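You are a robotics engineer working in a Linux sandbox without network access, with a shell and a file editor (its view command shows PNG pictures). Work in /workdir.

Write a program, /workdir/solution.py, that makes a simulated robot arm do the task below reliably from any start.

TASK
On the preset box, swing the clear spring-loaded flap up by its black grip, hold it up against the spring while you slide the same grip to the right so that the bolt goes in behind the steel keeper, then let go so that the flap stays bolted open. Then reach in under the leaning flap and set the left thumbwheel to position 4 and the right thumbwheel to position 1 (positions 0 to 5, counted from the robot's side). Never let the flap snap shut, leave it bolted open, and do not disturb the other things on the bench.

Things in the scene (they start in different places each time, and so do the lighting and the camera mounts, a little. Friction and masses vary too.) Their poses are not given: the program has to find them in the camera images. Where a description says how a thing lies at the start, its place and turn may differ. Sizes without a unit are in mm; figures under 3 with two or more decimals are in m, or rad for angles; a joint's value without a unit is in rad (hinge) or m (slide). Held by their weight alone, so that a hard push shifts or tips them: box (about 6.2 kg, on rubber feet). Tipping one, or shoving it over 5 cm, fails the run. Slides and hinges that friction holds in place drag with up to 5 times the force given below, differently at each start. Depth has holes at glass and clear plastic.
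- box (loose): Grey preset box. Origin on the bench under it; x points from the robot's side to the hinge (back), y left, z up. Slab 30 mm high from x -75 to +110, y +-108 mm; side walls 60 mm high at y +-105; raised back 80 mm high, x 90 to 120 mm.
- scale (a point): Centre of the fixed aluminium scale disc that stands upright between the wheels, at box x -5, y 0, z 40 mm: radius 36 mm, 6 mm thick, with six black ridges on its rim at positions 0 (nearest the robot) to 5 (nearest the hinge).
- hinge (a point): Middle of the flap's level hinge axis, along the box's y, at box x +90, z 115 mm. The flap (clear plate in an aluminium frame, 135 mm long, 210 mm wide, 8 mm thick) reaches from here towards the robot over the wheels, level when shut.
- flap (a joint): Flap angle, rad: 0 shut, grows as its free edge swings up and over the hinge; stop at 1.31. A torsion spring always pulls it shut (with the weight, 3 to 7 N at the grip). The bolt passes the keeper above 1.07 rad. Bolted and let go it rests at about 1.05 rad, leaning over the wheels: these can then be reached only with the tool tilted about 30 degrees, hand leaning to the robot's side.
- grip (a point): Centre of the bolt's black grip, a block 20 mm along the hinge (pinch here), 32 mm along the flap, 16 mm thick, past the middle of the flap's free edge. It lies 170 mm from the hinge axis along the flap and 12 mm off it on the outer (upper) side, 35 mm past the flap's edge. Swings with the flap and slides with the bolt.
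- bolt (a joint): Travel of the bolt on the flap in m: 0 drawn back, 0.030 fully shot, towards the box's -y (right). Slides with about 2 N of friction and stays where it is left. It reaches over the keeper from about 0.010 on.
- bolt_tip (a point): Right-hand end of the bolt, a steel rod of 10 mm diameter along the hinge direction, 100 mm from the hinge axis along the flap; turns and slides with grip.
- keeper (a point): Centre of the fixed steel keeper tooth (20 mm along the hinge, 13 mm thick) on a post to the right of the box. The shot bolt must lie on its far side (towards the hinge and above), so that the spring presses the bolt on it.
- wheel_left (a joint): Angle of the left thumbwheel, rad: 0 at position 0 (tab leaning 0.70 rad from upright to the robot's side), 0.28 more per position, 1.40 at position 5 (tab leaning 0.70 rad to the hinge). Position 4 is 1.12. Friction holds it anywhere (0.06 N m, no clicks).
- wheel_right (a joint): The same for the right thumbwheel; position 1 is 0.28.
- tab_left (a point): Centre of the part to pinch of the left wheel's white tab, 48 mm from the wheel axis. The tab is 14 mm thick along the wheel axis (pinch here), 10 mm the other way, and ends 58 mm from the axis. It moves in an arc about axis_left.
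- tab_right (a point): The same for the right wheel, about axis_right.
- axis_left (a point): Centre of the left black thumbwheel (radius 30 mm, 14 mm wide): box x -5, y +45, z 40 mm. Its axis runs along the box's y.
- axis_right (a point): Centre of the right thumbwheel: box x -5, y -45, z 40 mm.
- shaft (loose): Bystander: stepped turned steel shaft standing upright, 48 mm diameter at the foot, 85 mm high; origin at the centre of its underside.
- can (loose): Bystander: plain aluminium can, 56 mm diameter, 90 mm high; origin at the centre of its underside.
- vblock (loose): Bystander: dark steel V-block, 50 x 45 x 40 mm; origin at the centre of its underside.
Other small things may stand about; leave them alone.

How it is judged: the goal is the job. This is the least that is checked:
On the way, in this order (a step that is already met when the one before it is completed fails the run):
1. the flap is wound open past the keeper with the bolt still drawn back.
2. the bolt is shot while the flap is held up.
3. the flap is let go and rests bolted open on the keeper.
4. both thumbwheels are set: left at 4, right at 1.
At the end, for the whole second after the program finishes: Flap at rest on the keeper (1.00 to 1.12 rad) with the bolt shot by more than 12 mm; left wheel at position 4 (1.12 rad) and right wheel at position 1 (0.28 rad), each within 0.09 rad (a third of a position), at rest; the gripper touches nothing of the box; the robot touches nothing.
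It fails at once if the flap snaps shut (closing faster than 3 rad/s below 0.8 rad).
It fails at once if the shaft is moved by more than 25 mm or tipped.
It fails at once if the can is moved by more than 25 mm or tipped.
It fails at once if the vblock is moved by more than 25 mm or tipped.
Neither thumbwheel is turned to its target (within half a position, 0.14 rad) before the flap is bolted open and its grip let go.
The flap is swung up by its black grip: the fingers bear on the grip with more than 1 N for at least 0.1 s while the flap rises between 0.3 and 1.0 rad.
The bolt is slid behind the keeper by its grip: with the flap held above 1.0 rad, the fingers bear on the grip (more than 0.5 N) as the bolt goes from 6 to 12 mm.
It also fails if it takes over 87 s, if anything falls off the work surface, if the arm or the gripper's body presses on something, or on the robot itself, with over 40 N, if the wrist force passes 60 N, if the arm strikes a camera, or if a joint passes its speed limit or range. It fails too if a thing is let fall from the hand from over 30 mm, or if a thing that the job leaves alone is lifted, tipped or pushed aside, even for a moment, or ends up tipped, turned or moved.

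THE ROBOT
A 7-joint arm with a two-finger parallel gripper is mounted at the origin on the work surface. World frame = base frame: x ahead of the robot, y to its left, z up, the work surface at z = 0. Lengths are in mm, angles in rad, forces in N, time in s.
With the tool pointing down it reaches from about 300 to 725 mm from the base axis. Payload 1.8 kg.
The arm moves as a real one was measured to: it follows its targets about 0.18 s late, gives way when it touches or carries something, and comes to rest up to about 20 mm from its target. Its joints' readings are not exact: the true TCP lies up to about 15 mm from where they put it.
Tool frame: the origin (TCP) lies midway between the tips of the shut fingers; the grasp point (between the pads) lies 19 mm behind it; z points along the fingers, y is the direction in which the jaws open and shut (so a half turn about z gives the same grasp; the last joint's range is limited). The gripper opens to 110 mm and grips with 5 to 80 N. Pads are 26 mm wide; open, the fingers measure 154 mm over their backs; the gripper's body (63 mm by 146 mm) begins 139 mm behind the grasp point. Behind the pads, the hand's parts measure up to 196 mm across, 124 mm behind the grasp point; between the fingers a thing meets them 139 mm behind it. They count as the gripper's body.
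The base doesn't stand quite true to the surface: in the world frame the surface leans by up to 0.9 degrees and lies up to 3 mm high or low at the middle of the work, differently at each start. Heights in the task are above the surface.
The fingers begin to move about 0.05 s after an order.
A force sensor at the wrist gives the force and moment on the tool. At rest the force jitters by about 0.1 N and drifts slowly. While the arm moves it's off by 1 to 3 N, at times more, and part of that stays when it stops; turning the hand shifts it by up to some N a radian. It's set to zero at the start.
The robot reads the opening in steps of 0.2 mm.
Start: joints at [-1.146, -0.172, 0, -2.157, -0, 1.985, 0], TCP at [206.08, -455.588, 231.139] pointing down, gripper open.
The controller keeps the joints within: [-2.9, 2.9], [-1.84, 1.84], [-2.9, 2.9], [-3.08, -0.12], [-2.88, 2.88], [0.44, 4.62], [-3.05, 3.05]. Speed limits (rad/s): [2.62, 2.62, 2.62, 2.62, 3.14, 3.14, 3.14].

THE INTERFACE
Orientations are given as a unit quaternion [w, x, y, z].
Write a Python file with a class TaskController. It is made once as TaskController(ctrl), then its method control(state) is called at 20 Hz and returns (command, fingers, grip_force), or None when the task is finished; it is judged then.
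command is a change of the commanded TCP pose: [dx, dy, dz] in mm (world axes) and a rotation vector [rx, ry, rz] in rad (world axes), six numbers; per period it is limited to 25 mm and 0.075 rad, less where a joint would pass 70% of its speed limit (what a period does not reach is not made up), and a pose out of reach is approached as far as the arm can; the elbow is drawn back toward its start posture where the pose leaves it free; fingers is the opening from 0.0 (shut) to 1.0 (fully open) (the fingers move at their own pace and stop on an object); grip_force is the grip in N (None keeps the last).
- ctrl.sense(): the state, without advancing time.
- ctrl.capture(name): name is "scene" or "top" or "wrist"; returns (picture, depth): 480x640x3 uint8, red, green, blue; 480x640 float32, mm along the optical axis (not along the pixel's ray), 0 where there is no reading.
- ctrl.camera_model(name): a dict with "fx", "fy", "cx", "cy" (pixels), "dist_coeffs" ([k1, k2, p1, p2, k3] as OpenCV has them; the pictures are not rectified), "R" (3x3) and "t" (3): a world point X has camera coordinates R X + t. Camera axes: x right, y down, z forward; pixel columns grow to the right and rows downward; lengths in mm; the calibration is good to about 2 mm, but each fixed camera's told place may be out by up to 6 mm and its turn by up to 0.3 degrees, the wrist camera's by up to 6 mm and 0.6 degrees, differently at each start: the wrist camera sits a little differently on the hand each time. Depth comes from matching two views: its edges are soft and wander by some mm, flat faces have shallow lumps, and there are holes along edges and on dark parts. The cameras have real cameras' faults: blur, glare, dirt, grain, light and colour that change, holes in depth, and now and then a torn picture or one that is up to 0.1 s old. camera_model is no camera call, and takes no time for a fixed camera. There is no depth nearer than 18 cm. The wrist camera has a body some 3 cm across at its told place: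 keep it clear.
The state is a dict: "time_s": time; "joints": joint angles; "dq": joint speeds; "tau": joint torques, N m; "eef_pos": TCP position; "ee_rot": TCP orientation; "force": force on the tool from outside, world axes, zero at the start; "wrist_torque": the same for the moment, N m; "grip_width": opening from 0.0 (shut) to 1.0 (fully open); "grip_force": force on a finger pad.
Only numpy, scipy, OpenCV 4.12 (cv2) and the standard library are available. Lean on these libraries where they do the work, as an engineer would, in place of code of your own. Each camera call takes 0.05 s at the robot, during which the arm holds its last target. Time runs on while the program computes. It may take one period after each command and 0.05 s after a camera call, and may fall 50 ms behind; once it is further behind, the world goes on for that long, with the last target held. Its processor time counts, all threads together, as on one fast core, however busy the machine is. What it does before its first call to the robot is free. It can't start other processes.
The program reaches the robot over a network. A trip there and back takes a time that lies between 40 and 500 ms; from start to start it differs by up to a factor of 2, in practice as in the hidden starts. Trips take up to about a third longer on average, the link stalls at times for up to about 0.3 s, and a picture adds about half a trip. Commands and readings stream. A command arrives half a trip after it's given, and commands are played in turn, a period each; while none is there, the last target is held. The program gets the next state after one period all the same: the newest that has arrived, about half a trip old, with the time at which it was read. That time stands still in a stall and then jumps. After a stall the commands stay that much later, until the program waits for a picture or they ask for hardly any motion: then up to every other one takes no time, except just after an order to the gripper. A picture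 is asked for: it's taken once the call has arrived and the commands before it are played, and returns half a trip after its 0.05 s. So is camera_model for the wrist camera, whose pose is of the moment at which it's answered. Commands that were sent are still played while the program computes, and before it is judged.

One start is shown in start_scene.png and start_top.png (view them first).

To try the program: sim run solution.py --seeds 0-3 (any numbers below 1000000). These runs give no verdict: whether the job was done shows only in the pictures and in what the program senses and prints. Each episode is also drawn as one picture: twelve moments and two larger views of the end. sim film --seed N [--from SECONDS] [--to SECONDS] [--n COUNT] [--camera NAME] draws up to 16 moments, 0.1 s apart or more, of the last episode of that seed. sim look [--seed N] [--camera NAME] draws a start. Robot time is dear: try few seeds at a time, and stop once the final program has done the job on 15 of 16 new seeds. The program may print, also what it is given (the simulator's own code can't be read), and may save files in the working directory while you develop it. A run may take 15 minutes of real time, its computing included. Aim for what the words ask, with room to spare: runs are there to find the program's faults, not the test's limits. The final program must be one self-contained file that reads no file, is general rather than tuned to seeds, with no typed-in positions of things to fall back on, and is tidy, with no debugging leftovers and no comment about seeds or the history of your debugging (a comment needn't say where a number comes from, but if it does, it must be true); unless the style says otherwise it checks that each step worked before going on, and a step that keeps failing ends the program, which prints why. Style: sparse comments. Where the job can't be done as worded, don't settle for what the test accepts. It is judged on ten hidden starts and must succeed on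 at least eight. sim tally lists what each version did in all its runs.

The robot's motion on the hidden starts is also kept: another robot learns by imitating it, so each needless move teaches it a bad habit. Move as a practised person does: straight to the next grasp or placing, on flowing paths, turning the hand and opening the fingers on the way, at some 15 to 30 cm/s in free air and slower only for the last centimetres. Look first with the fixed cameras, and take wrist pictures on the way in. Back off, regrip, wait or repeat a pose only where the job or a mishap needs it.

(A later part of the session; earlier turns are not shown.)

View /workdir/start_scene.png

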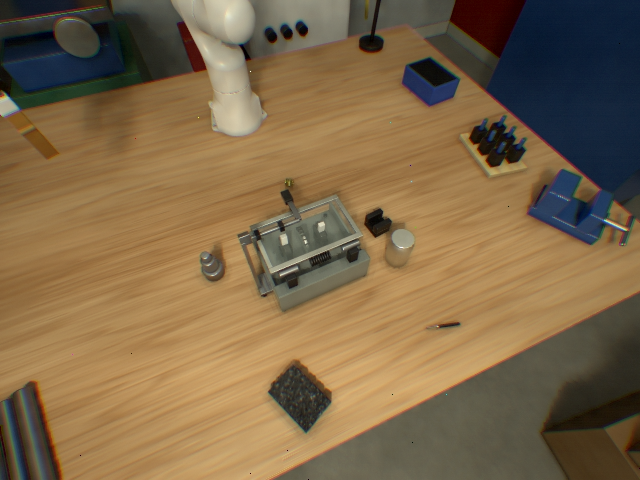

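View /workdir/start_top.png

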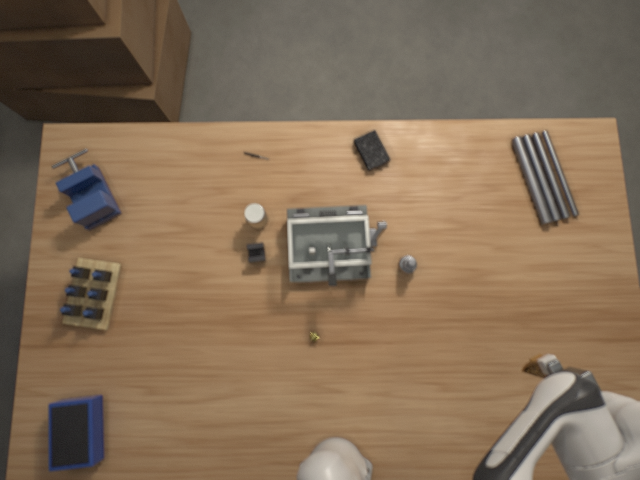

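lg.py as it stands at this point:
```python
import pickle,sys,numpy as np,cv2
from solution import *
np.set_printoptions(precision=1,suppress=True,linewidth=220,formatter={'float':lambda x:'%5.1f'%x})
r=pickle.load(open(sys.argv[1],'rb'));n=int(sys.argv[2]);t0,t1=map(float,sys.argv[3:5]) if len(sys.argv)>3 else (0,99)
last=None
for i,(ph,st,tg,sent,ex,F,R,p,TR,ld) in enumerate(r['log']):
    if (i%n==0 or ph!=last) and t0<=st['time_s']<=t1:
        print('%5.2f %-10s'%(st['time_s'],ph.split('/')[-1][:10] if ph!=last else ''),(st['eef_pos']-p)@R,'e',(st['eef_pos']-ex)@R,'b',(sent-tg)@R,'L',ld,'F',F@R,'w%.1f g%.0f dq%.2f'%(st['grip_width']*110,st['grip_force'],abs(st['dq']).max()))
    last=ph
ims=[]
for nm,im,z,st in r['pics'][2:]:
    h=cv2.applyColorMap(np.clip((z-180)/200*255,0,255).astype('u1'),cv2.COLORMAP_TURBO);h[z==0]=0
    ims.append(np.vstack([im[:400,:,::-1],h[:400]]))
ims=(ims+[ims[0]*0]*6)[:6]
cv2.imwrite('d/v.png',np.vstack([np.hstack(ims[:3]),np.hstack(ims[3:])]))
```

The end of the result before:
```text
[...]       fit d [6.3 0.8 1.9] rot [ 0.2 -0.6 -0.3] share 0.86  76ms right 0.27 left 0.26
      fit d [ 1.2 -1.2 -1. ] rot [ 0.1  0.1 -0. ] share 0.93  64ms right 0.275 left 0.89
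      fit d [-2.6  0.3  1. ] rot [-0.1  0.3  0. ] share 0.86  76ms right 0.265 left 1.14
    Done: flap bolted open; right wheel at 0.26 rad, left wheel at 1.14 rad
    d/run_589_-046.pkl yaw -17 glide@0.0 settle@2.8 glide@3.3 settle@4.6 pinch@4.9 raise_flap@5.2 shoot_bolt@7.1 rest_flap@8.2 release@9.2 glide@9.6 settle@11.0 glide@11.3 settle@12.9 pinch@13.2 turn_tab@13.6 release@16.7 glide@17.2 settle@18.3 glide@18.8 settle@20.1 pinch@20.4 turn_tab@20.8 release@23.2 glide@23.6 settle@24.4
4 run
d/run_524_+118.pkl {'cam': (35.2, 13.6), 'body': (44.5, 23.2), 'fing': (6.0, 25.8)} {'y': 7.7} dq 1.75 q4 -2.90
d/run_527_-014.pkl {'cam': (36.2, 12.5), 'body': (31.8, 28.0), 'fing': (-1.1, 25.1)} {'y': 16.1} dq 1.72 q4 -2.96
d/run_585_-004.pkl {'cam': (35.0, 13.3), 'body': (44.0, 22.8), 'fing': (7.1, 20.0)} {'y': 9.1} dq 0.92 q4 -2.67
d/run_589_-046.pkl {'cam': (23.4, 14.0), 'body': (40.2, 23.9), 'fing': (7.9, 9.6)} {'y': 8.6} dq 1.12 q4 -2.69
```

```bash
cd /workdir; sed -i "s/abs(st\['dq'\]).max()))/abs(st['dq']).max()),*([np.round(st['joints'],2).tolist(),np.degrees((hand_pose(st).rot*Rotation.from_matrix(TR).inv()).as_rotvec())@R] if len(sys.argv)>5 else []))/" lg.py;  python3 lg.py d/run_527_-014.pkl 2 19.3 28.1 j | cut -c1-62,108-; python3 lg.py d/run_524_+118.pkl 2 20.3 24.1 j | cut -c1-84,108-
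```

```text
19.38            [ -9.6  45.2  78.0] e [  1.6   0.2   1.0] b [-0.3   0.5  -0.4] w35.8 g0 dq0.02 [-0.88, -0.23, 0.95, -2.8, -0.44, 3.19, 0.76] [ -0.9   0.4   0.7]
19.48 turn_tab   [ -9.4  44.4  78.1] e [  1.9  -0.6   1.0] b [-6.2   1.7   3.8] w11.7 g18 dq0.03 [-0.88, -0.23, 0.95, -2.8, -0.44, 3.19, 0.76] [ -0.9   0.4   0.6]
19.58            [ -9.4  44.7  78.0] e [  1.8  -0.3   0.9] b [-5.1  -0.9   5.8] w11.7 g18 dq0.00 [-0.88, -0.23, 0.95, -2.8, -0.44, 3.19, 0.76] [ -0.9   0.4   0.6]
19.68            [ -9.4  44.7  78.0] e [  1.8  -0.3   0.9] b [-5.2  -0.9   5.9] w11.7 g18 dq0.00 [-0.88, -0.23, 0.95, -2.8, -0.44, 3.19, 0.76] [ -0.9   0.4   0.6]
19.78            [ -9.2  44.7  78.1] e [  0.6  -0.3   0.7] b [-7.5  -0.7   5.0] w11.7 g18 dq0.01 [-0.88, -0.23, 0.95, -2.8, -0.44, 3.19, 0.76] [ -0.9   0.4   0.6]
19.88            [ -8.5  44.7  78.4] e [  0.9  -0.3   0.9] b [-8.4  -0.5   2.3] w11.7 g18 dq0.09 [-0.88, -0.23, 0.96, -2.8, -0.44, 3.18, 0.76] [ -0.9   0.5   0.6]
19.98            [ -6.8  44.6  78.7] e [  2.3  -0.4   1.1] b [-8.2  -0.9   1.8] w11.7 g18 dq0.15 [-0.88, -0.23, 0.96, -2.79, -0.44, 3.17, 0.76] [ -1.0   0.7   0.4]
20.08            [ -4.0  44.4  79.1] e [  4.2  -0.6   1.4] b [-8.8  -0.6   1.2] w11.7 g18 dq0.13 [-0.89, -0.22, 0.96, -2.77, -0.44, 3.16, 0.76] [ -1.0   1.0   0.1]
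20.18            [ -1.1  44.2  79.4] e [  4.9  -0.8   1.3] b [-9.3  -0.9   3.0] w11.7 g18 dq0.23 [-0.9, -0.21, 0.97, -2.76, -0.45, 3.15, 0.76] [ -1.1   1.2   0.1]
20.28            [  3.3  44.0  79.3] e [  6.0  -1.0   0.9] b [-9.6  -0.8   3.6] w11.7 g18 dq0.43 [-0.93, -0.2, 0.99, -2.75, -0.47, 3.14, 0.77] [ -1.3   1.2   0.4]
20.70            [ 16.6  44.9  78.6] e [  8.5  -1.6  -1.6] b [-8.3  -0.7   3.7] w11.7 g18 dq0.14 [-1.13, -0.16, 1.16, -2.7, -0.58, 3.14, 0.84] [ -1.3   1.0   0.3]
20.80            [ 17.2  44.8  78.3] e [  9.1  -1.6  -1.9] b [-8.6  -1.1   5.9] w11.7 g18 dq0.24 [-1.14, -0.16, 1.17, -2.69, -0.58, 3.14, 0.84] [ -1.2   1.1   0.3]
20.91            [ 19.4  44.6  77.1] e [  9.4  -1.2  -1.7] b [-7.7   0.3   6.1] w11.7 g18 dq0.73 [-1.21, -0.16, 1.23, -2.69, -0.61, 3.14, 0.87] [ -1.5   1.0   0.4]
21.00            [ 21.9  44.5  75.8] e [  8.1  -0.8  -1.2] b [-7.8   0.0   6.8] w11.7 g18 dq0.69 [-1.27, -0.15, 1.29, -2.68, -0.63, 3.14, 0.88] [ -1.6   0.9   0.4]
21.10 release    [ 24.2  44.4  74.5] e [  6.8  -0.6  -1.1] b [-6.6   0.2   6.8] w11.7 g18 dq0.56 [-1.34, -0.15, 1.35, -2.67, -0.63, 3.15, 0.88] [ -1.5   0.9   0.3]
21.21            [ 25.7  44.5  73.6] e [  4.7  -0.6  -0.4] b [-6.5  -0.4   6.8] w11.7 g18 dq0.27 [-1.38, -0.15, 1.39, -2.67, -0.63, 3.16, 0.88] [ -1.3   0.9   0.3]
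21.31            [ 26.0  44.5  73.4] e [  3.0  -0.5   0.4] b [-7.0  -0.5   5.9] w11.7 g18 dq0.01 [-1.39, -0.15, 1.4, -2.67, -0.63, 3.16, 0.88] [ -1.3   0.8   0.3]
21.41            [ 26.4  44.6  74.4] e [  2.6   0.0   0.4] b [ 0.0   1.3   0.2] w20.9 g0 dq0.28 [-1.38, -0.15, 1.39, -2.67, -0.63, 3.16, 0.88] [ -1.2   0.7   0.3]
21.45 glide      [ 26.9  44.7  75.6] e [  2.8   0.3   1.1] b [-0.1   0.2  -0.5] w34.6 g0 dq0.37 [-1.37, -0.15, 1.37, -2.67, -0.63, 3.16, 0.88] [ -1.2   0.6   0.3]
21.51            [ 27.8  45.2  77.6] e [  3.6   0.8   3.1] b [-0.3   0.7  -0.3] w45.5 g0 dq0.38 [-1.34, -0.15, 1.35, -2.67, -0.63, 3.16, 0.88] [ -1.1   0.4   0.3]
21.61            [ 28.7  46.4  79.8] e [  4.5   2.0   5.3] b [-0.2   0.8  -0.4] w49.5 g0 dq0.18 [-1.32, -0.15, 1.33, -2.67, -0.62, 3.16, 0.88] [ -0.8   0.2   0.2]
21.70            [ 29.1  47.5  81.6] e [  4.9   3.1   7.1] b [ 0.1   0.3  -0.5] w50.0 g0 dq0.49 [-1.29, -0.15, 1.3, -2.67, -0.62, 3.16, 0.88] [ -0.6   0.1  -0.0]
21.80            [ 28.4  49.4  84.9] e [  5.6   4.9   9.1] b [ 0.4   0.7  -0.0] w50.0 g0 dq0.93 [-1.22, -0.15, 1.23, -2.67, -0.6, 3.16, 0.88] [ -0.1  -0.1  -0.2]
21.90            [ 25.6  52.0  87.7] e [  5.4   7.6   9.3] b [ 0.1   0.6   0.5] w50.0 g0 dq1.05 [-1.12, -0.15, 1.14, -2.69, -0.57, 3.16, 0.86] [  0.4  -0.1  -0.1]
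22.01            [ 20.3  54.7  88.6] e [  2.7  10.2   7.8] b [ 0.1   1.2   0.4] w50.0 g0 dq0.98 [-1.01, -0.15, 1.04, -2.7, -0.54, 3.16, 0.82] [  0.9   0.1   0.0]
22.10            [ 15.1  55.9  87.8] e [  0.3  11.3   4.3] b [ 0.1   0.4   0.5] w50.0 g0 dq0.84 [-0.92, -0.15, 0.96, -2.72, -0.51, 3.16, 0.8] [  1.3   0.4   0.1]
22.15            [ 12.5  56.0  87.3] e [  1.1  11.4   0.5] b [-0.1   0.9  -0.7] w50.0 g0 dq0.79 [-0.88, -0.15, 0.92, -2.72, -0.49, 3.16, 0.79] [  1.4   0.6   0.2]
22.15            [ 12.5  56.0  87.3] e [  4.8  11.4  -3.0] b [-0.1   0.9  -0.7] w50.0 g0 dq0.79 [-0.88, -0.15, 0.92, -2.72, -0.49, 3.16, 0.79] [  1.4   0.6   0.2]
22.41            [  4.3  53.1  89.2] e [  0.4   8.4  -4.8] b [-0.1   0.6  -0.2] w50.0 g0 dq0.25 [-0.72, -0.17, 0.77, -2.76, -0.44, 3.16, 0.73] [  1.7   0.8   0.3]
22.50            [  3.7  52.3  90.6] e [  3.7   7.6  -7.1] b [ 0.0   0.7  -0.2] w50.0 g0 dq0.29 [-0.7, -0.17, 0.75, -2.76, -0.43, 3.16, 0.73] [  1.7   0.7   0.2]
22.60            [  2.4  51.8  92.6] e [  6.3   7.0  -8.9] b [-0.3   0.5  -0.0] w50.0 g0 dq0.52 [-0.66, -0.18, 0.71, -2.77, -0.41, 3.16, 0.71] [  1.8   0.6   0.2]
22.70            [ -0.1  51.7  94.9] e [  7.6   6.9 -10.3] b [ 0.1   0.8  -0.1] w50.0 g0 dq0.57 [-0.6, -0.19, 0.66, -2.77, -0.39, 3.15, 0.69] [  1.8   0.6   0.2]
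22.81            [ -3.4  51.5  98.3] e [  8.5   6.6 -10.8] b [-0.2   0.7  -0.4] w50.0 g0 dq0.54 [-0.54, -0.21, 0.61, -2.78, -0.36, 3.14, 0.67] [  1.7   0.6   0.2]
22.91            [ -6.5  50.8 102.2] e [  9.7   5.9 -11.0] b [-0.2   0.9   0.4] w50.0 g0 dq0.50 [-0.49, -0.23, 0.57, -2.8, -0.34, 3.13, 0.66] [  1.6   0.5   0.2]
23.00 settle     [ -9.5  49.9 106.1] e [ 10.9   5.0 -11.2] b [-0.5   0.4  -0.1] w50.0 g0 dq0.46 [-0.45, -0.24, 0.53, -2.81, -0.32, 3.11, 0.64] [  1.5   0.4   0.1]
23.11            [-13.5  48.8 110.8] e [ 10.1   3.8  -9.6] b [-0.4   0.8   0.0] w50.0 g0 dq0.40 [-0.4, -0.27, 0.49, -2.82, -0.3, 3.1, 0.63] [  1.3   0.3   0.1]
23.21            [-17.0  47.8 115.0] e [  8.0   2.8  -6.7] b [-0.5   0.9   0.1] w50.0 g0 dq0.28 [-0.37, -0.29, 0.46, -2.83, -0.29, 3.09, 0.62] [  1.1   0.2   0.0]
23.30            [-19.3  46.8 118.3] e [  6.1   1.8  -3.9] b [-0.2   0.7   0.5] w50.0 g0 dq0.15 [-0.35, -0.31, 0.45, -2.84, -0.28, 3.08, 0.62] [  1.0   0.0  -0.0]
23.36 glide      [-17.9  45.5 117.8] e [  5.4   1.2  -2.7] b [-0.1   0.4  -0.3] w50.0 g0 dq0.10 [-0.34, -0.32, 0.44, -2.84, -0.28, 3.08, 0.62] [  0.9  -0.1  -0.0]
23.77            [-19.4  42.5 117.7] e [  3.9  -1.8  -2.8] b [ 0.0   0.6   0.0] w50.0 g0 dq0.00 [-0.34, -0.32, 0.43, -2.85, -0.28, 3.08, 0.62] [  0.9  -0.1  -0.3]
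23.88            [-19.5  42.5 117.7] e [  3.9  -1.8  -2.8] b [ 0.1   0.5   0.3] w50.0 g0 dq0.01 [-0.34, -0.32, 0.43, -2.85, -0.28, 3.08, 0.62] [  0.9  -0.1  -0.3]
23.98            [-19.6  42.8 117.7] e [  3.8  -1.5  -2.8] b [ 0.0   0.6  -0.2] w50.0 g0 dq0.00 [-0.34, -0.32, 0.43, -2.85, -0.28, 3.08, 0.62] [  0.9  -0.1  -0.3]
24.06            [-19.6  42.8 117.7] e [  3.0  -1.5  -2.2] b [-0.1   0.7  -0.3] w50.0 g0 dq0.00 [-0.34, -0.32, 0.43, -2.85, -0.28, 3.08, 0.62] [  0.9  -0.0  -0.3]
24.06            [-19.6  42.8 117.7] e [  0.1  -1.5   0.0] b [-0.1   0.7  -0.3] w50.0 g0 dq0.00 [-0.34, -0.32, 0.43, -2.85, -0.28, 3.08, 0.62] [  1.0   0.0  -0.3]
24.06            [-19.6  42.8 117.7] e [ -5.1  -1.6   4.2] b [-0.1   0.7  -0.3] w50.0 g0 dq0.00 [-0.34, -0.32, 0.43, -2.85, -0.28, 3.08, 0.62] [  1.0   0.0  -0.2]
24.37            [-15.5  33.0 109.5] e [ -7.4 -11.6   1.3] b [-0.2   0.4  -0.1] w50.0 g0 dq0.18 [-0.43, -0.3, 0.51, -2.84, -0.32, 3.09, 0.62] [ -0.6   0.2   0.3]
24.47            [-14.0  32.7 106.9] e [-12.5 -12.0   4.4] b [-0.6   0.1   0.3] w50.0 g0 dq0.34 [-0.45, -0.29, 0.52, -2.83, -0.33, 3.1, 0.62] [ -0.6   0.4   0.4]
24.50            [-13.0  32.6 106.1] e [-17.9 -12.2   9.8] b [-0.4   0.1   0.1] w50.0 g0 dq0.48 [-0.47, -0.28, 0.53, -2.83, -0.34, 3.1, 0.63] [ -0.7   0.4   0.4]
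24.68            [ -4.2  30.6  99.0] e [-15.1 -14.3   9.0] b [-0.5   0.8   0.6] w50.0 g0 dq1.15 [-0.61, -0.25, 0.65, -2.81, -0.42, 3.13, 0.69] [ -1.4   0.2   0.5]
24.76            [  0.7  29.3  93.2] e [-15.2 -15.6   8.9] b [-0.7   0.1  -0.4] w50.0 g0 dq1.44 [-0.72, -0.23, 0.74, -2.79, -0.48, 3.14, 0.74] [ -1.7   0.2   0.5]
24.88            [  7.2  29.0  83.9] e [-12.5 -16.0   4.5] b [-0.2   0.9  -0.0] w50.0 g0 dq1.69 [-0.9, -0.2, 0.91, -2.76, -0.57, 3.16, 0.81] [ -1.9   0.4   0.5]
24.97 settle     [ 11.8  29.8  77.0] e [-10.6 -15.2   1.4] b [-0.6   0.7  -0.2] w50.0 g0 dq1.72 [-1.06, -0.18, 1.05, -2.73, -0.62, 3.17, 0.86] [ -1.8   0.7   0.5]
25.07            [ 16.7  31.6  71.6] e [ -7.2 -13.4  -1.8] b [ 0.4   0.9  -0.2] w50.0 g0 dq1.49 [-1.22, -0.17, 1.21, -2.71, -0.65, 3.18, 0.89] [ -1.5   0.8   0.5]
25.17            [ 20.9  34.1  68.6] e [ -3.6 -10.9  -3.9] b [ 0.4   0.2  -0.3] w50.0 g0 dq0.95 [-1.35, -0.16, 1.33, -2.7, -0.66, 3.19, 0.89] [ -1.2   0.8   0.6]
25.27            [ 23.3  36.7  67.3] e [ -1.3  -8.3  -4.9] b [ 0.4  -0.3  -0.4] w50.0 g0 dq0.43 [-1.41, -0.16, 1.4, -2.69, -0.66, 3.2, 0.89] [ -1.2   0.8   0.9]
25.38            [ 24.8  41.1  67.9] e [  0.1  -3.9  -4.3] b [-0.2   0.3   0.1] w50.0 g0 dq0.12 [-1.43, -0.16, 1.42, -2.68, -0.65, 3.2, 0.89] [ -1.1   0.7   1.0]
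25.48            [ 25.8  45.6  69.1] e [  1.1   0.6  -3.0] b [ 0.2   1.0  -0.4] w50.0 g0 dq0.13 [-1.43, -0.16, 1.43, -2.68, -0.64, 3.2, 0.89] [ -0.7   0.6   0.9]
25.52 pinch      [ 26.2  47.0  69.6] e [  1.5   2.0  -2.5] b [ 0.0   0.0   0.0] w50.0 g0 dq0.12 [-1.43, -0.16, 1.44, -2.68, -0.63, 3.2, 0.89] [ -0.5   0.6   0.8]
25.57            [ 26.8  48.3  70.1] e [  2.1   3.3  -2.0] b [ 0.0   0.2   0.3] w50.0 g0 dq0.11 [-1.43, -0.16, 1.44, -2.68, -0.62, 3.2, 0.89] [ -0.4   0.5   0.6]
25.67            [ 27.5  49.2  70.9] e [  2.8   4.2  -1.2] b [-0.4  -0.3   0.6] w50.0 g0 dq0.11 [-1.43, -0.16, 1.44, -2.68, -0.61, 3.2, 0.89] [ -0.1   0.4   0.3]
25.77            [ 27.8  50.8  71.5] e [  3.1   5.8  -0.6] b [-0.3   0.1   0.7] w50.0 g0 dq0.10 [-1.42, -0.16, 1.44, -2.68, -0.6, 3.2, 0.89] [  0.2   0.4   0.0]
25.78            [ 27.8  51.1  71.7] e [  3.1   6.1  -0.4] b [-0.3   0.3   0.4] w50.0 g0 dq0.11 [-1.42, -0.16, 1.43, -2.68, -0.6, 3.2, 0.89] [  0.2   0.4   0.0]
25.78            [ 27.8  51.1  71.7] e [  3.1   6.1  -0.4] b [-0.3   0.3   0.4] w50.0 g0 dq0.11 [-1.42, -0.16, 1.43, -2.68, -0.6, 3.2, 0.89] [  0.2   0.4   0.0]
26.02 turn_tab   [ 29.1  44.4  72.5] e [  4.4  -0.6   0.4] b [ 1.2  -4.2  -1.1] w11.7 g18 dq0.08 [-1.4, -0.17, 1.41, -2.68, -0.58, 3.19, 0.87] [ -0.2   0.5  -0.5]
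26.07            [ 29.2  44.2  72.6] e [  4.5  -0.8   0.5] b [-0.7  -2.3  -1.3] w11.7 g18 dq0.07 [-1.4, -0.17, 1.41, -2.68, -0.57, 3.18, 0.86] [ -0.3   0.5  -0.5]
26.17            [ 29.3  44.2  72.6] e [  4.5  -0.8   0.5] b [-0.9  -2.2  -1.2] w11.7 g18 dq0.08 [-1.4, -0.17, 1.41, -2.68, -0.57, 3.18, 0.85] [ -0.3   0.5  -0.5]
26.27            [ 29.3  44.2  72.6] e [  3.2  -0.8   1.3] b [-0.7  -2.4  -1.5] w11.7 g18 dq0.09 [-1.4, -0.17, 1.41, -2.68, -0.56, 3.18, 0.85] [ -0.2   0.6  -0.5]
26.38            [ 29.3  44.2  72.6] e [  2.1  -0.8   2.1] b [ 1.5  -2.5  -2.8] w11.7 g18 dq0.10 [-1.39, -0.17, 1.41, -2.68, -0.55, 3.18, 0.84] [ -0.2   0.6  -0.5]
26.47            [ 31.4  44.8  74.5] e [  1.4  -0.7   2.5] b [ 6.3  -3.1  -6.3] w11.7 g18 dq0.57 [-1.36, -0.17, 1.38, -2.69, -0.54, 3.18, 0.83] [ -0.2   0.4  -0.7]
26.92            [ 23.6  45.1  78.5] e [ -6.4  -0.4   6.5] b [ 6.5  -2.7  -6.3] w11.7 g18 dq0.09 [-1.17, -0.17, 1.2, -2.72, -0.5, 3.18, 0.8] [  0.4   0.4  -0.7]
26.92            [ 23.6  45.1  78.5] e [ -6.4  -0.4   6.5] b [ 6.5  -2.7  -6.3] w11.7 g18 dq0.09 [-1.17, -0.17, 1.2, -2.72, -0.5, 3.18, 0.8] [  0.4   0.4  -0.7]
27.17            [ 23.4  45.1  78.6] e [ -1.0  -0.1   5.5] b [ 6.4  -2.2  -6.5] w11.7 g18 dq0.00 [-1.17, -0.17, 1.19, -2.72, -0.5, 3.18, 0.8] [  0.3   0.4  -0.6]
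27.26            [ 23.4  45.1  78.5] e [  0.6   0.0   5.1] b [ 5.6  -1.9  -4.8] w11.7 g18 dq0.08 [-1.17, -0.17, 1.19, -2.72, -0.5, 3.18, 0.8] [  0.3   0.4  -0.6]
27.36            [ 24.2  45.0  77.7] e [  1.9  -0.0   4.2] b [-3.3  -2.7   6.5] w11.7 g18 dq0.45 [-1.19, -0.17, 1.22, -2.71, -0.5, 3.18, 0.8] [  0.2   0.4  -0.6]
27.42 release    [ 25.5  44.9  77.1] e [  3.3  -0.1   3.6] b [-3.7  -2.3   7.0] w11.7 g18 dq0.58 [-1.22, -0.17, 1.25, -2.71, -0.5, 3.18, 0.8] [  0.1   0.4  -0.6]
27.46            [ 26.5  44.9  76.6] e [  4.4  -0.1   3.0] b [-3.9  -2.2   6.9] w11.7 g18 dq0.65 [-1.25, -0.17, 1.28, -2.7, -0.5, 3.18, 0.8] [  0.0   0.4  -0.5]
27.57            [ 29.8  44.7  74.9] e [  7.6  -0.3   1.4] b [-4.5  -1.7   6.9] w11.7 g18 dq0.83 [-1.33, -0.17, 1.35, -2.69, -0.5, 3.18, 0.8] [ -0.2   0.5  -0.5]
27.67            [ 33.3  44.6  72.8] e [  9.2  -0.4  -2.1] b [-5.5  -1.4   6.2] w11.7 g18 dq0.91 [-1.42, -0.17, 1.44, -2.68, -0.5, 3.18, 0.8] [ -0.4   0.5  -0.5]
27.77            [ 36.7  44.4  70.5] e [ 11.7  -0.5  -6.0] b [-5.1  -0.4   5.3] w11.7 g18 dq0.59 [-1.5, -0.17, 1.53, -2.67, -0.49, 3.18, 0.78] [ -0.5   0.7  -0.5]
27.87            [ 37.2  44.6  70.5] e [ 11.8  -0.3  -6.4] b [-3.8  -2.2   0.6] w12.2 g5 dq0.29 [-1.51, -0.17, 1.54, -2.67, -0.48, 3.18, 0.78] [ -0.5   0.7  -0.5]
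27.97 glide      [ 38.9  47.1  75.9] e [ 13.4   2.1  -1.2] b [ 0.2  -0.7  -0.3] w39.1 g0 dq0.90 [-1.45, -0.17, 1.48, -2.67, -0.48, 3.18, 0.78] [ -0.3   0.2  -0.4]
28.07            [ 39.9  51.7  83.4] e [ 14.4   6.8   6.3] b [ 0.3   0.0   1.3] w48.8 g0 dq1.15 [-1.34, -0.17, 1.38, -2.67, -0.47, 3.18, 0.77] [  0.1  -0.4  -0.2]
20.37            [-13.2  48.9  77.9] e [  1.0   3.9   1.7] b [ 18.3   1.0   4.8] L [-0.7   5.7  -0.2] w11.7 g18 dq0.08 [0.19, -0.13, 0.17, -2.87, 0.14, 3.29, -0.05] [  0.2  -0.1   0.8]
20.44            [-13.2  49.1  77.9] e [  1.0   4.1   1.6] b [ 24.2   1.4   7.4] L [-2.2   3.6   0.7] w11.7 g18 dq0.04 [0.19, -0.13, 0.17, -2.87, 0.14, 3.29, -0.05] [  0.2  -0.1   0.9]
20.57            [-12.4  49.2  78.2] e [  1.2   4.2   1.8] b [ 27.7   1.6   8.6] L [-3.2   2.1  -0.0] w11.7 g18 dq0.11 [0.18, -0.13, 0.18, -2.86, 0.14, 3.28, -0.05] [  0.1  -0.0   0.9]
20.66            [-10.1  49.0  78.6] e [  2.0   4.0   1.8] b [ 28.2   1.6   7.9] L [-3.9   1.7  -1.0] w11.7 g18 dq0.17 [0.16, -0.13, 0.19, -2.85, 0.14, 3.27, -0.05] [  0.1   0.2   0.8]
20.76            [ -6.6  48.8  79.2] e [  5.0   3.8   2.2] b [ 27.4   1.6   6.7] L [-4.0   1.7  -1.6] w11.7 g18 dq0.16 [0.15, -0.12, 0.2, -2.84, 0.14, 3.26, -0.05] [  0.2   0.6   0.8]
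20.87            [ -2.7  48.6  79.5] e [  7.1   3.6   2.1] b [ 25.9   1.6   5.4] L [-4.6   2.2   0.0] w11.7 g18 dq0.15 [0.13, -0.12, 0.22, -2.82, 0.14, 3.24, -0.05] [  0.2   0.8   0.9]
20.96            [  0.4  48.6  79.5] e [  6.9   3.6   1.6] b [ 23.9   1.6   4.0] L [-5.1   1.9   0.5] w11.7 g18 dq0.15 [0.12, -0.11, 0.23, -2.81, 0.13, 3.24, -0.05] [  0.1   0.9   1.0]
21.06            [  3.7  48.5  79.3] e [  6.5   3.5   1.0] b [ 21.5   1.6   2.7] L [-5.3   2.0   1.0] w11.7 g18 dq0.18 [0.1, -0.1, 0.24, -2.8, 0.12, 3.24, -0.04] [  0.0   0.9   1.1]
21.16            [  6.5  48.5  79.0] e [  5.6   3.5   0.5] b [ 18.7   1.7   1.6] L [-5.0   2.1   1.4] w11.7 g18 dq0.21 [0.09, -0.09, 0.26, -2.79, 0.1, 3.24, -0.03] [  0.0   0.9   1.1]
21.27            [  7.8  45.3  78.8] e [ -5.4   3.5   1.9] b [ 20.8   1.8   2.2] L [-4.6   2.5   3.2] w11.7 g18 dq0.29 [0.06, -0.08, 0.28, -2.78, 0.09, 3.24, -0.02] [ -0.1   0.9   0.9]
21.57            [ 12.8  45.1  77.2] e [ -0.4   3.3   0.4] b [ 18.0   2.0   1.2] L [-4.9   2.8   3.2] w11.7 g18 dq0.12 [-0.04, -0.07, 0.37, -2.77, 0.06, 3.24, 0.01] [ -0.2   0.9   0.8]
21.66            [ 13.3  45.2  77.2] e [  0.1   3.4   0.3] b [ 17.1   2.0   0.8] L [-5.1   1.4   2.0] w11.7 g18 dq0.02 [-0.05, -0.07, 0.38, -2.77, 0.06, 3.24, 0.01] [ -0.2   0.9   0.8]
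21.77            [ 13.7  45.3  76.9] e [  1.2   1.2  -0.1] b [ 18.6   2.0   0.9] L [-5.3   1.3   3.3] w11.7 g18 dq0.27 [-0.05, -0.06, 0.38, -2.77, 0.05, 3.24, 0.01] [ -0.2   0.9   0.8]
21.87            [ 14.4  45.2  76.6] e [ -0.4   0.5   0.2] b [ 19.3   2.0   0.9] L [-4.7   2.0   2.8] w11.7 g18 dq0.56 [-0.1, -0.06, 0.42, -2.76, 0.04, 3.24, 0.02] [ -0.3   0.9   0.9]
21.98            [ 15.7  45.1  76.0] e [ -0.3   0.2  -0.0] b [ 16.5   2.1   0.2] L [-5.0   2.0   2.9] w11.7 g18 dq0.58 [-0.16, -0.06, 0.48, -2.76, 0.03, 3.24, 0.03] [ -0.4   1.0   0.8]
22.07            [ 17.0  45.1  75.4] e [  0.6   0.1  -0.5] b [ 16.2   2.1   0.2] L [-5.0   2.1   3.0] w11.7 g18 dq0.79 [-0.22, -0.06, 0.54, -2.75, 0.03, 3.24, 0.03] [ -0.5   1.0   0.8]
22.16            [ 18.3  45.0  74.6] e [  0.9  -0.0  -1.0] b [ 16.2   2.4   0.2] L [-4.4   3.2   3.5] w11.7 g18 dq1.35 [-0.32, -0.05, 0.64, -2.75, 0.02, 3.24, 0.04] [ -0.6   1.0   0.8]
22.22 release    [ 19.2  44.9  74.0] e [  0.7  -0.1  -1.1] b [ 16.7   2.4   0.8] L [-4.0   3.1   3.6] w11.7 g18 dq1.21 [-0.39, -0.05, 0.72, -2.75, 0.02, 3.24, 0.04] [ -0.7   1.0   0.8]
22.26            [ 19.8  44.9  73.7] e [  0.5  -0.1  -1.1] b [ 16.3   2.3   0.9] L [-4.5   3.1   3.9] w11.7 g18 dq0.88 [-0.44, -0.05, 0.76, -2.75, 0.02, 3.24, 0.04] [ -0.7   1.0   0.8]
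22.36            [ 20.6  44.9  73.2] e [  0.8  -0.1  -1.4] b [ 15.5   2.1   1.2] L [-4.6   2.5   3.6] w11.7 g18 dq0.42 [-0.5, -0.05, 0.82, -2.74, 0.02, 3.24, 0.04] [ -0.8   1.0   0.8]
22.47            [ 20.9  44.9  73.1] e [  1.3  -0.0  -1.2] b [ 14.8   1.8   1.4] L [-4.1   2.1   1.5] w11.7 g18 dq0.44 [-0.5, -0.05, 0.82, -2.74, 0.02, 3.24, 0.04] [ -0.7   1.0   0.8]
22.57            [ 21.9  44.7  74.1] e [  2.6  -0.2   0.0] b [ 13.9   1.6   1.7] L [-0.2   0.2  -0.5] w25.9 g0 dq0.92 [-0.43, -0.04, 0.75, -2.74, 0.0, 3.24, 0.05] [ -0.5   0.8   0.8]
22.62 glide      [ 23.3  44.1  75.4] e [  4.1  -0.8   1.4] b [ 13.4   1.4   1.8] L [-0.3   0.6  -0.1] w40.8 g0 dq0.94 [-0.39, -0.04, 0.7, -2.74, -0.01, 3.25, 0.05] [ -0.5   0.6   0.8]
22.68            [ 24.4  43.3  76.5] e [  5.2  -1.6   2.5] b [ 13.0   1.3   1.7] L [ 0.1   0.6  -0.2] w47.3 g0 dq0.90 [-0.34, -0.04, 0.65, -2.74, -0.02, 3.25, 0.06] [ -0.4   0.4   0.8]
22.77            [ 25.0  42.6  77.4] e [  5.8  -2.3   3.3] b [ 11.6   1.0   1.7] L [-0.1   0.4  -0.4] w49.8 g0 dq0.80 [-0.26, -0.04, 0.56, -2.74, -0.03, 3.25, 0.07] [ -0.3   0.3   0.8]
22.88            [ 25.2  42.6  77.9] e [  6.0  -2.3   3.8] b [ 10.0   0.9   1.4] L [-0.2   0.5  -0.4] w50.0 g0 dq0.72 [-0.19, -0.04, 0.49, -2.74, -0.04, 3.25, 0.08] [ -0.2   0.3   0.8]
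22.97            [ 25.4  42.9  78.4] e [  6.5  -2.0   4.0] b [  7.3   0.8   1.4] L [-0.2   0.7  -0.5] w50.0 g0 dq0.65 [-0.13, -0.04, 0.42, -2.74, -0.05, 3.25, 0.08] [ -0.1   0.3   0.8]
23.02            [ 25.5  43.1  78.6] e [  7.0  -1.8   3.8] b [  3.8   0.7   2.0] L [ 0.0   0.5  -0.6] w50.0 g0 dq0.61 [-0.1, -0.04, 0.39, -2.74, -0.06, 3.25, 0.09] [ -0.0   0.2   0.8]
23.16            [ 25.6  43.6  79.1] e [  8.1  -1.3   3.3] b [ -1.9   0.7   4.3] L [-0.2   0.6  -0.4] w50.0 g0 dq0.51 [-0.02, -0.04, 0.31, -2.74, -0.06, 3.25, 0.09] [  0.1   0.2   0.8]
23.27            [ 24.5  44.0  78.4] e [  8.3  -0.9   1.1] b [ -2.2   0.6   3.9] L [-0.4   0.6  -0.6] w50.0 g0 dq0.37 [0.03, -0.04, 0.27, -2.74, -0.06, 3.25, 0.09] [  0.2   0.3   0.8]
23.37            [ 22.3  44.2  77.1] e [  7.8  -0.7  -2.0] b [ -2.4   0.5   4.0] L [ 0.1   0.2  -0.5] w50.0 g0 dq0.37 [0.06, -0.04, 0.23, -2.75, -0.06, 3.25, 0.09] [  0.2   0.4   0.8]
23.47            [ 18.4  44.5  77.3] e [  6.3  -0.4  -4.4] b [ -2.2   0.6   4.1] L [ 0.4   0.7  -0.6] w50.0 g0 dq0.28 [0.09, -0.05, 0.2, -2.76, -0.06, 3.25, 0.09] [  0.2   0.5   0.9]
23.57            [ 14.2  44.8  80.7] e [  5.4  -0.1  -4.5] b [ -2.2   0.6   4.2] L [-0.7   0.2  -0.8] w50.0 g0 dq0.22 [0.12, -0.07, 0.18, -2.77, -0.06, 3.25, 0.09] [  0.1   0.3   0.9]
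23.67            [ 11.1  45.0  85.7] e [  7.3   0.1  -5.0] b [ -2.4   0.6   4.0] L [-0.7   0.8  -1.7] w50.0 g0 dq0.29 [0.14, -0.09, 0.16, -2.79, -0.06, 3.25, 0.09] [  0.0  -0.1   0.9]
23.77            [  5.9  45.0  92.2] e [  9.5   0.1  -6.5] b [ -2.8   0.6   3.8] L [-0.2   0.8  -1.7] w50.0 g0 dq0.41 [0.16, -0.13, 0.14, -2.81, -0.06, 3.23, 0.1] [ -0.2  -0.2   1.0]
23.87            [ -1.2  44.9 100.6] e [ 11.1  -0.0  -7.4] b [ -3.0   0.6   3.7] L [-0.2   1.3  -1.0] w50.0 g0 dq0.54 [0.18, -0.18, 0.12, -2.82, -0.06, 3.2, 0.1] [ -0.4  -0.2   1.0]
23.97 settle     [ -8.9  44.7 110.7] e [ 10.5  -0.2  -4.8] b [ -3.3   0.6   3.4] L [-0.9   0.7   0.3] w50.0 g0 dq0.55 [0.2, -0.23, 0.11, -2.84, -0.06, 3.17, 0.1] [ -0.7  -0.2   1.0]
24.07            [-16.1  44.4 120.5] e [  7.3  -0.6   0.6] b [ -3.7   0.7   2.7] L [-0.7   0.5   0.2] w50.0 g0 dq0.42 [0.21, -0.29, 0.1, -2.87, -0.06, 3.14, 0.1] [ -0.9  -0.4   1.0]
```

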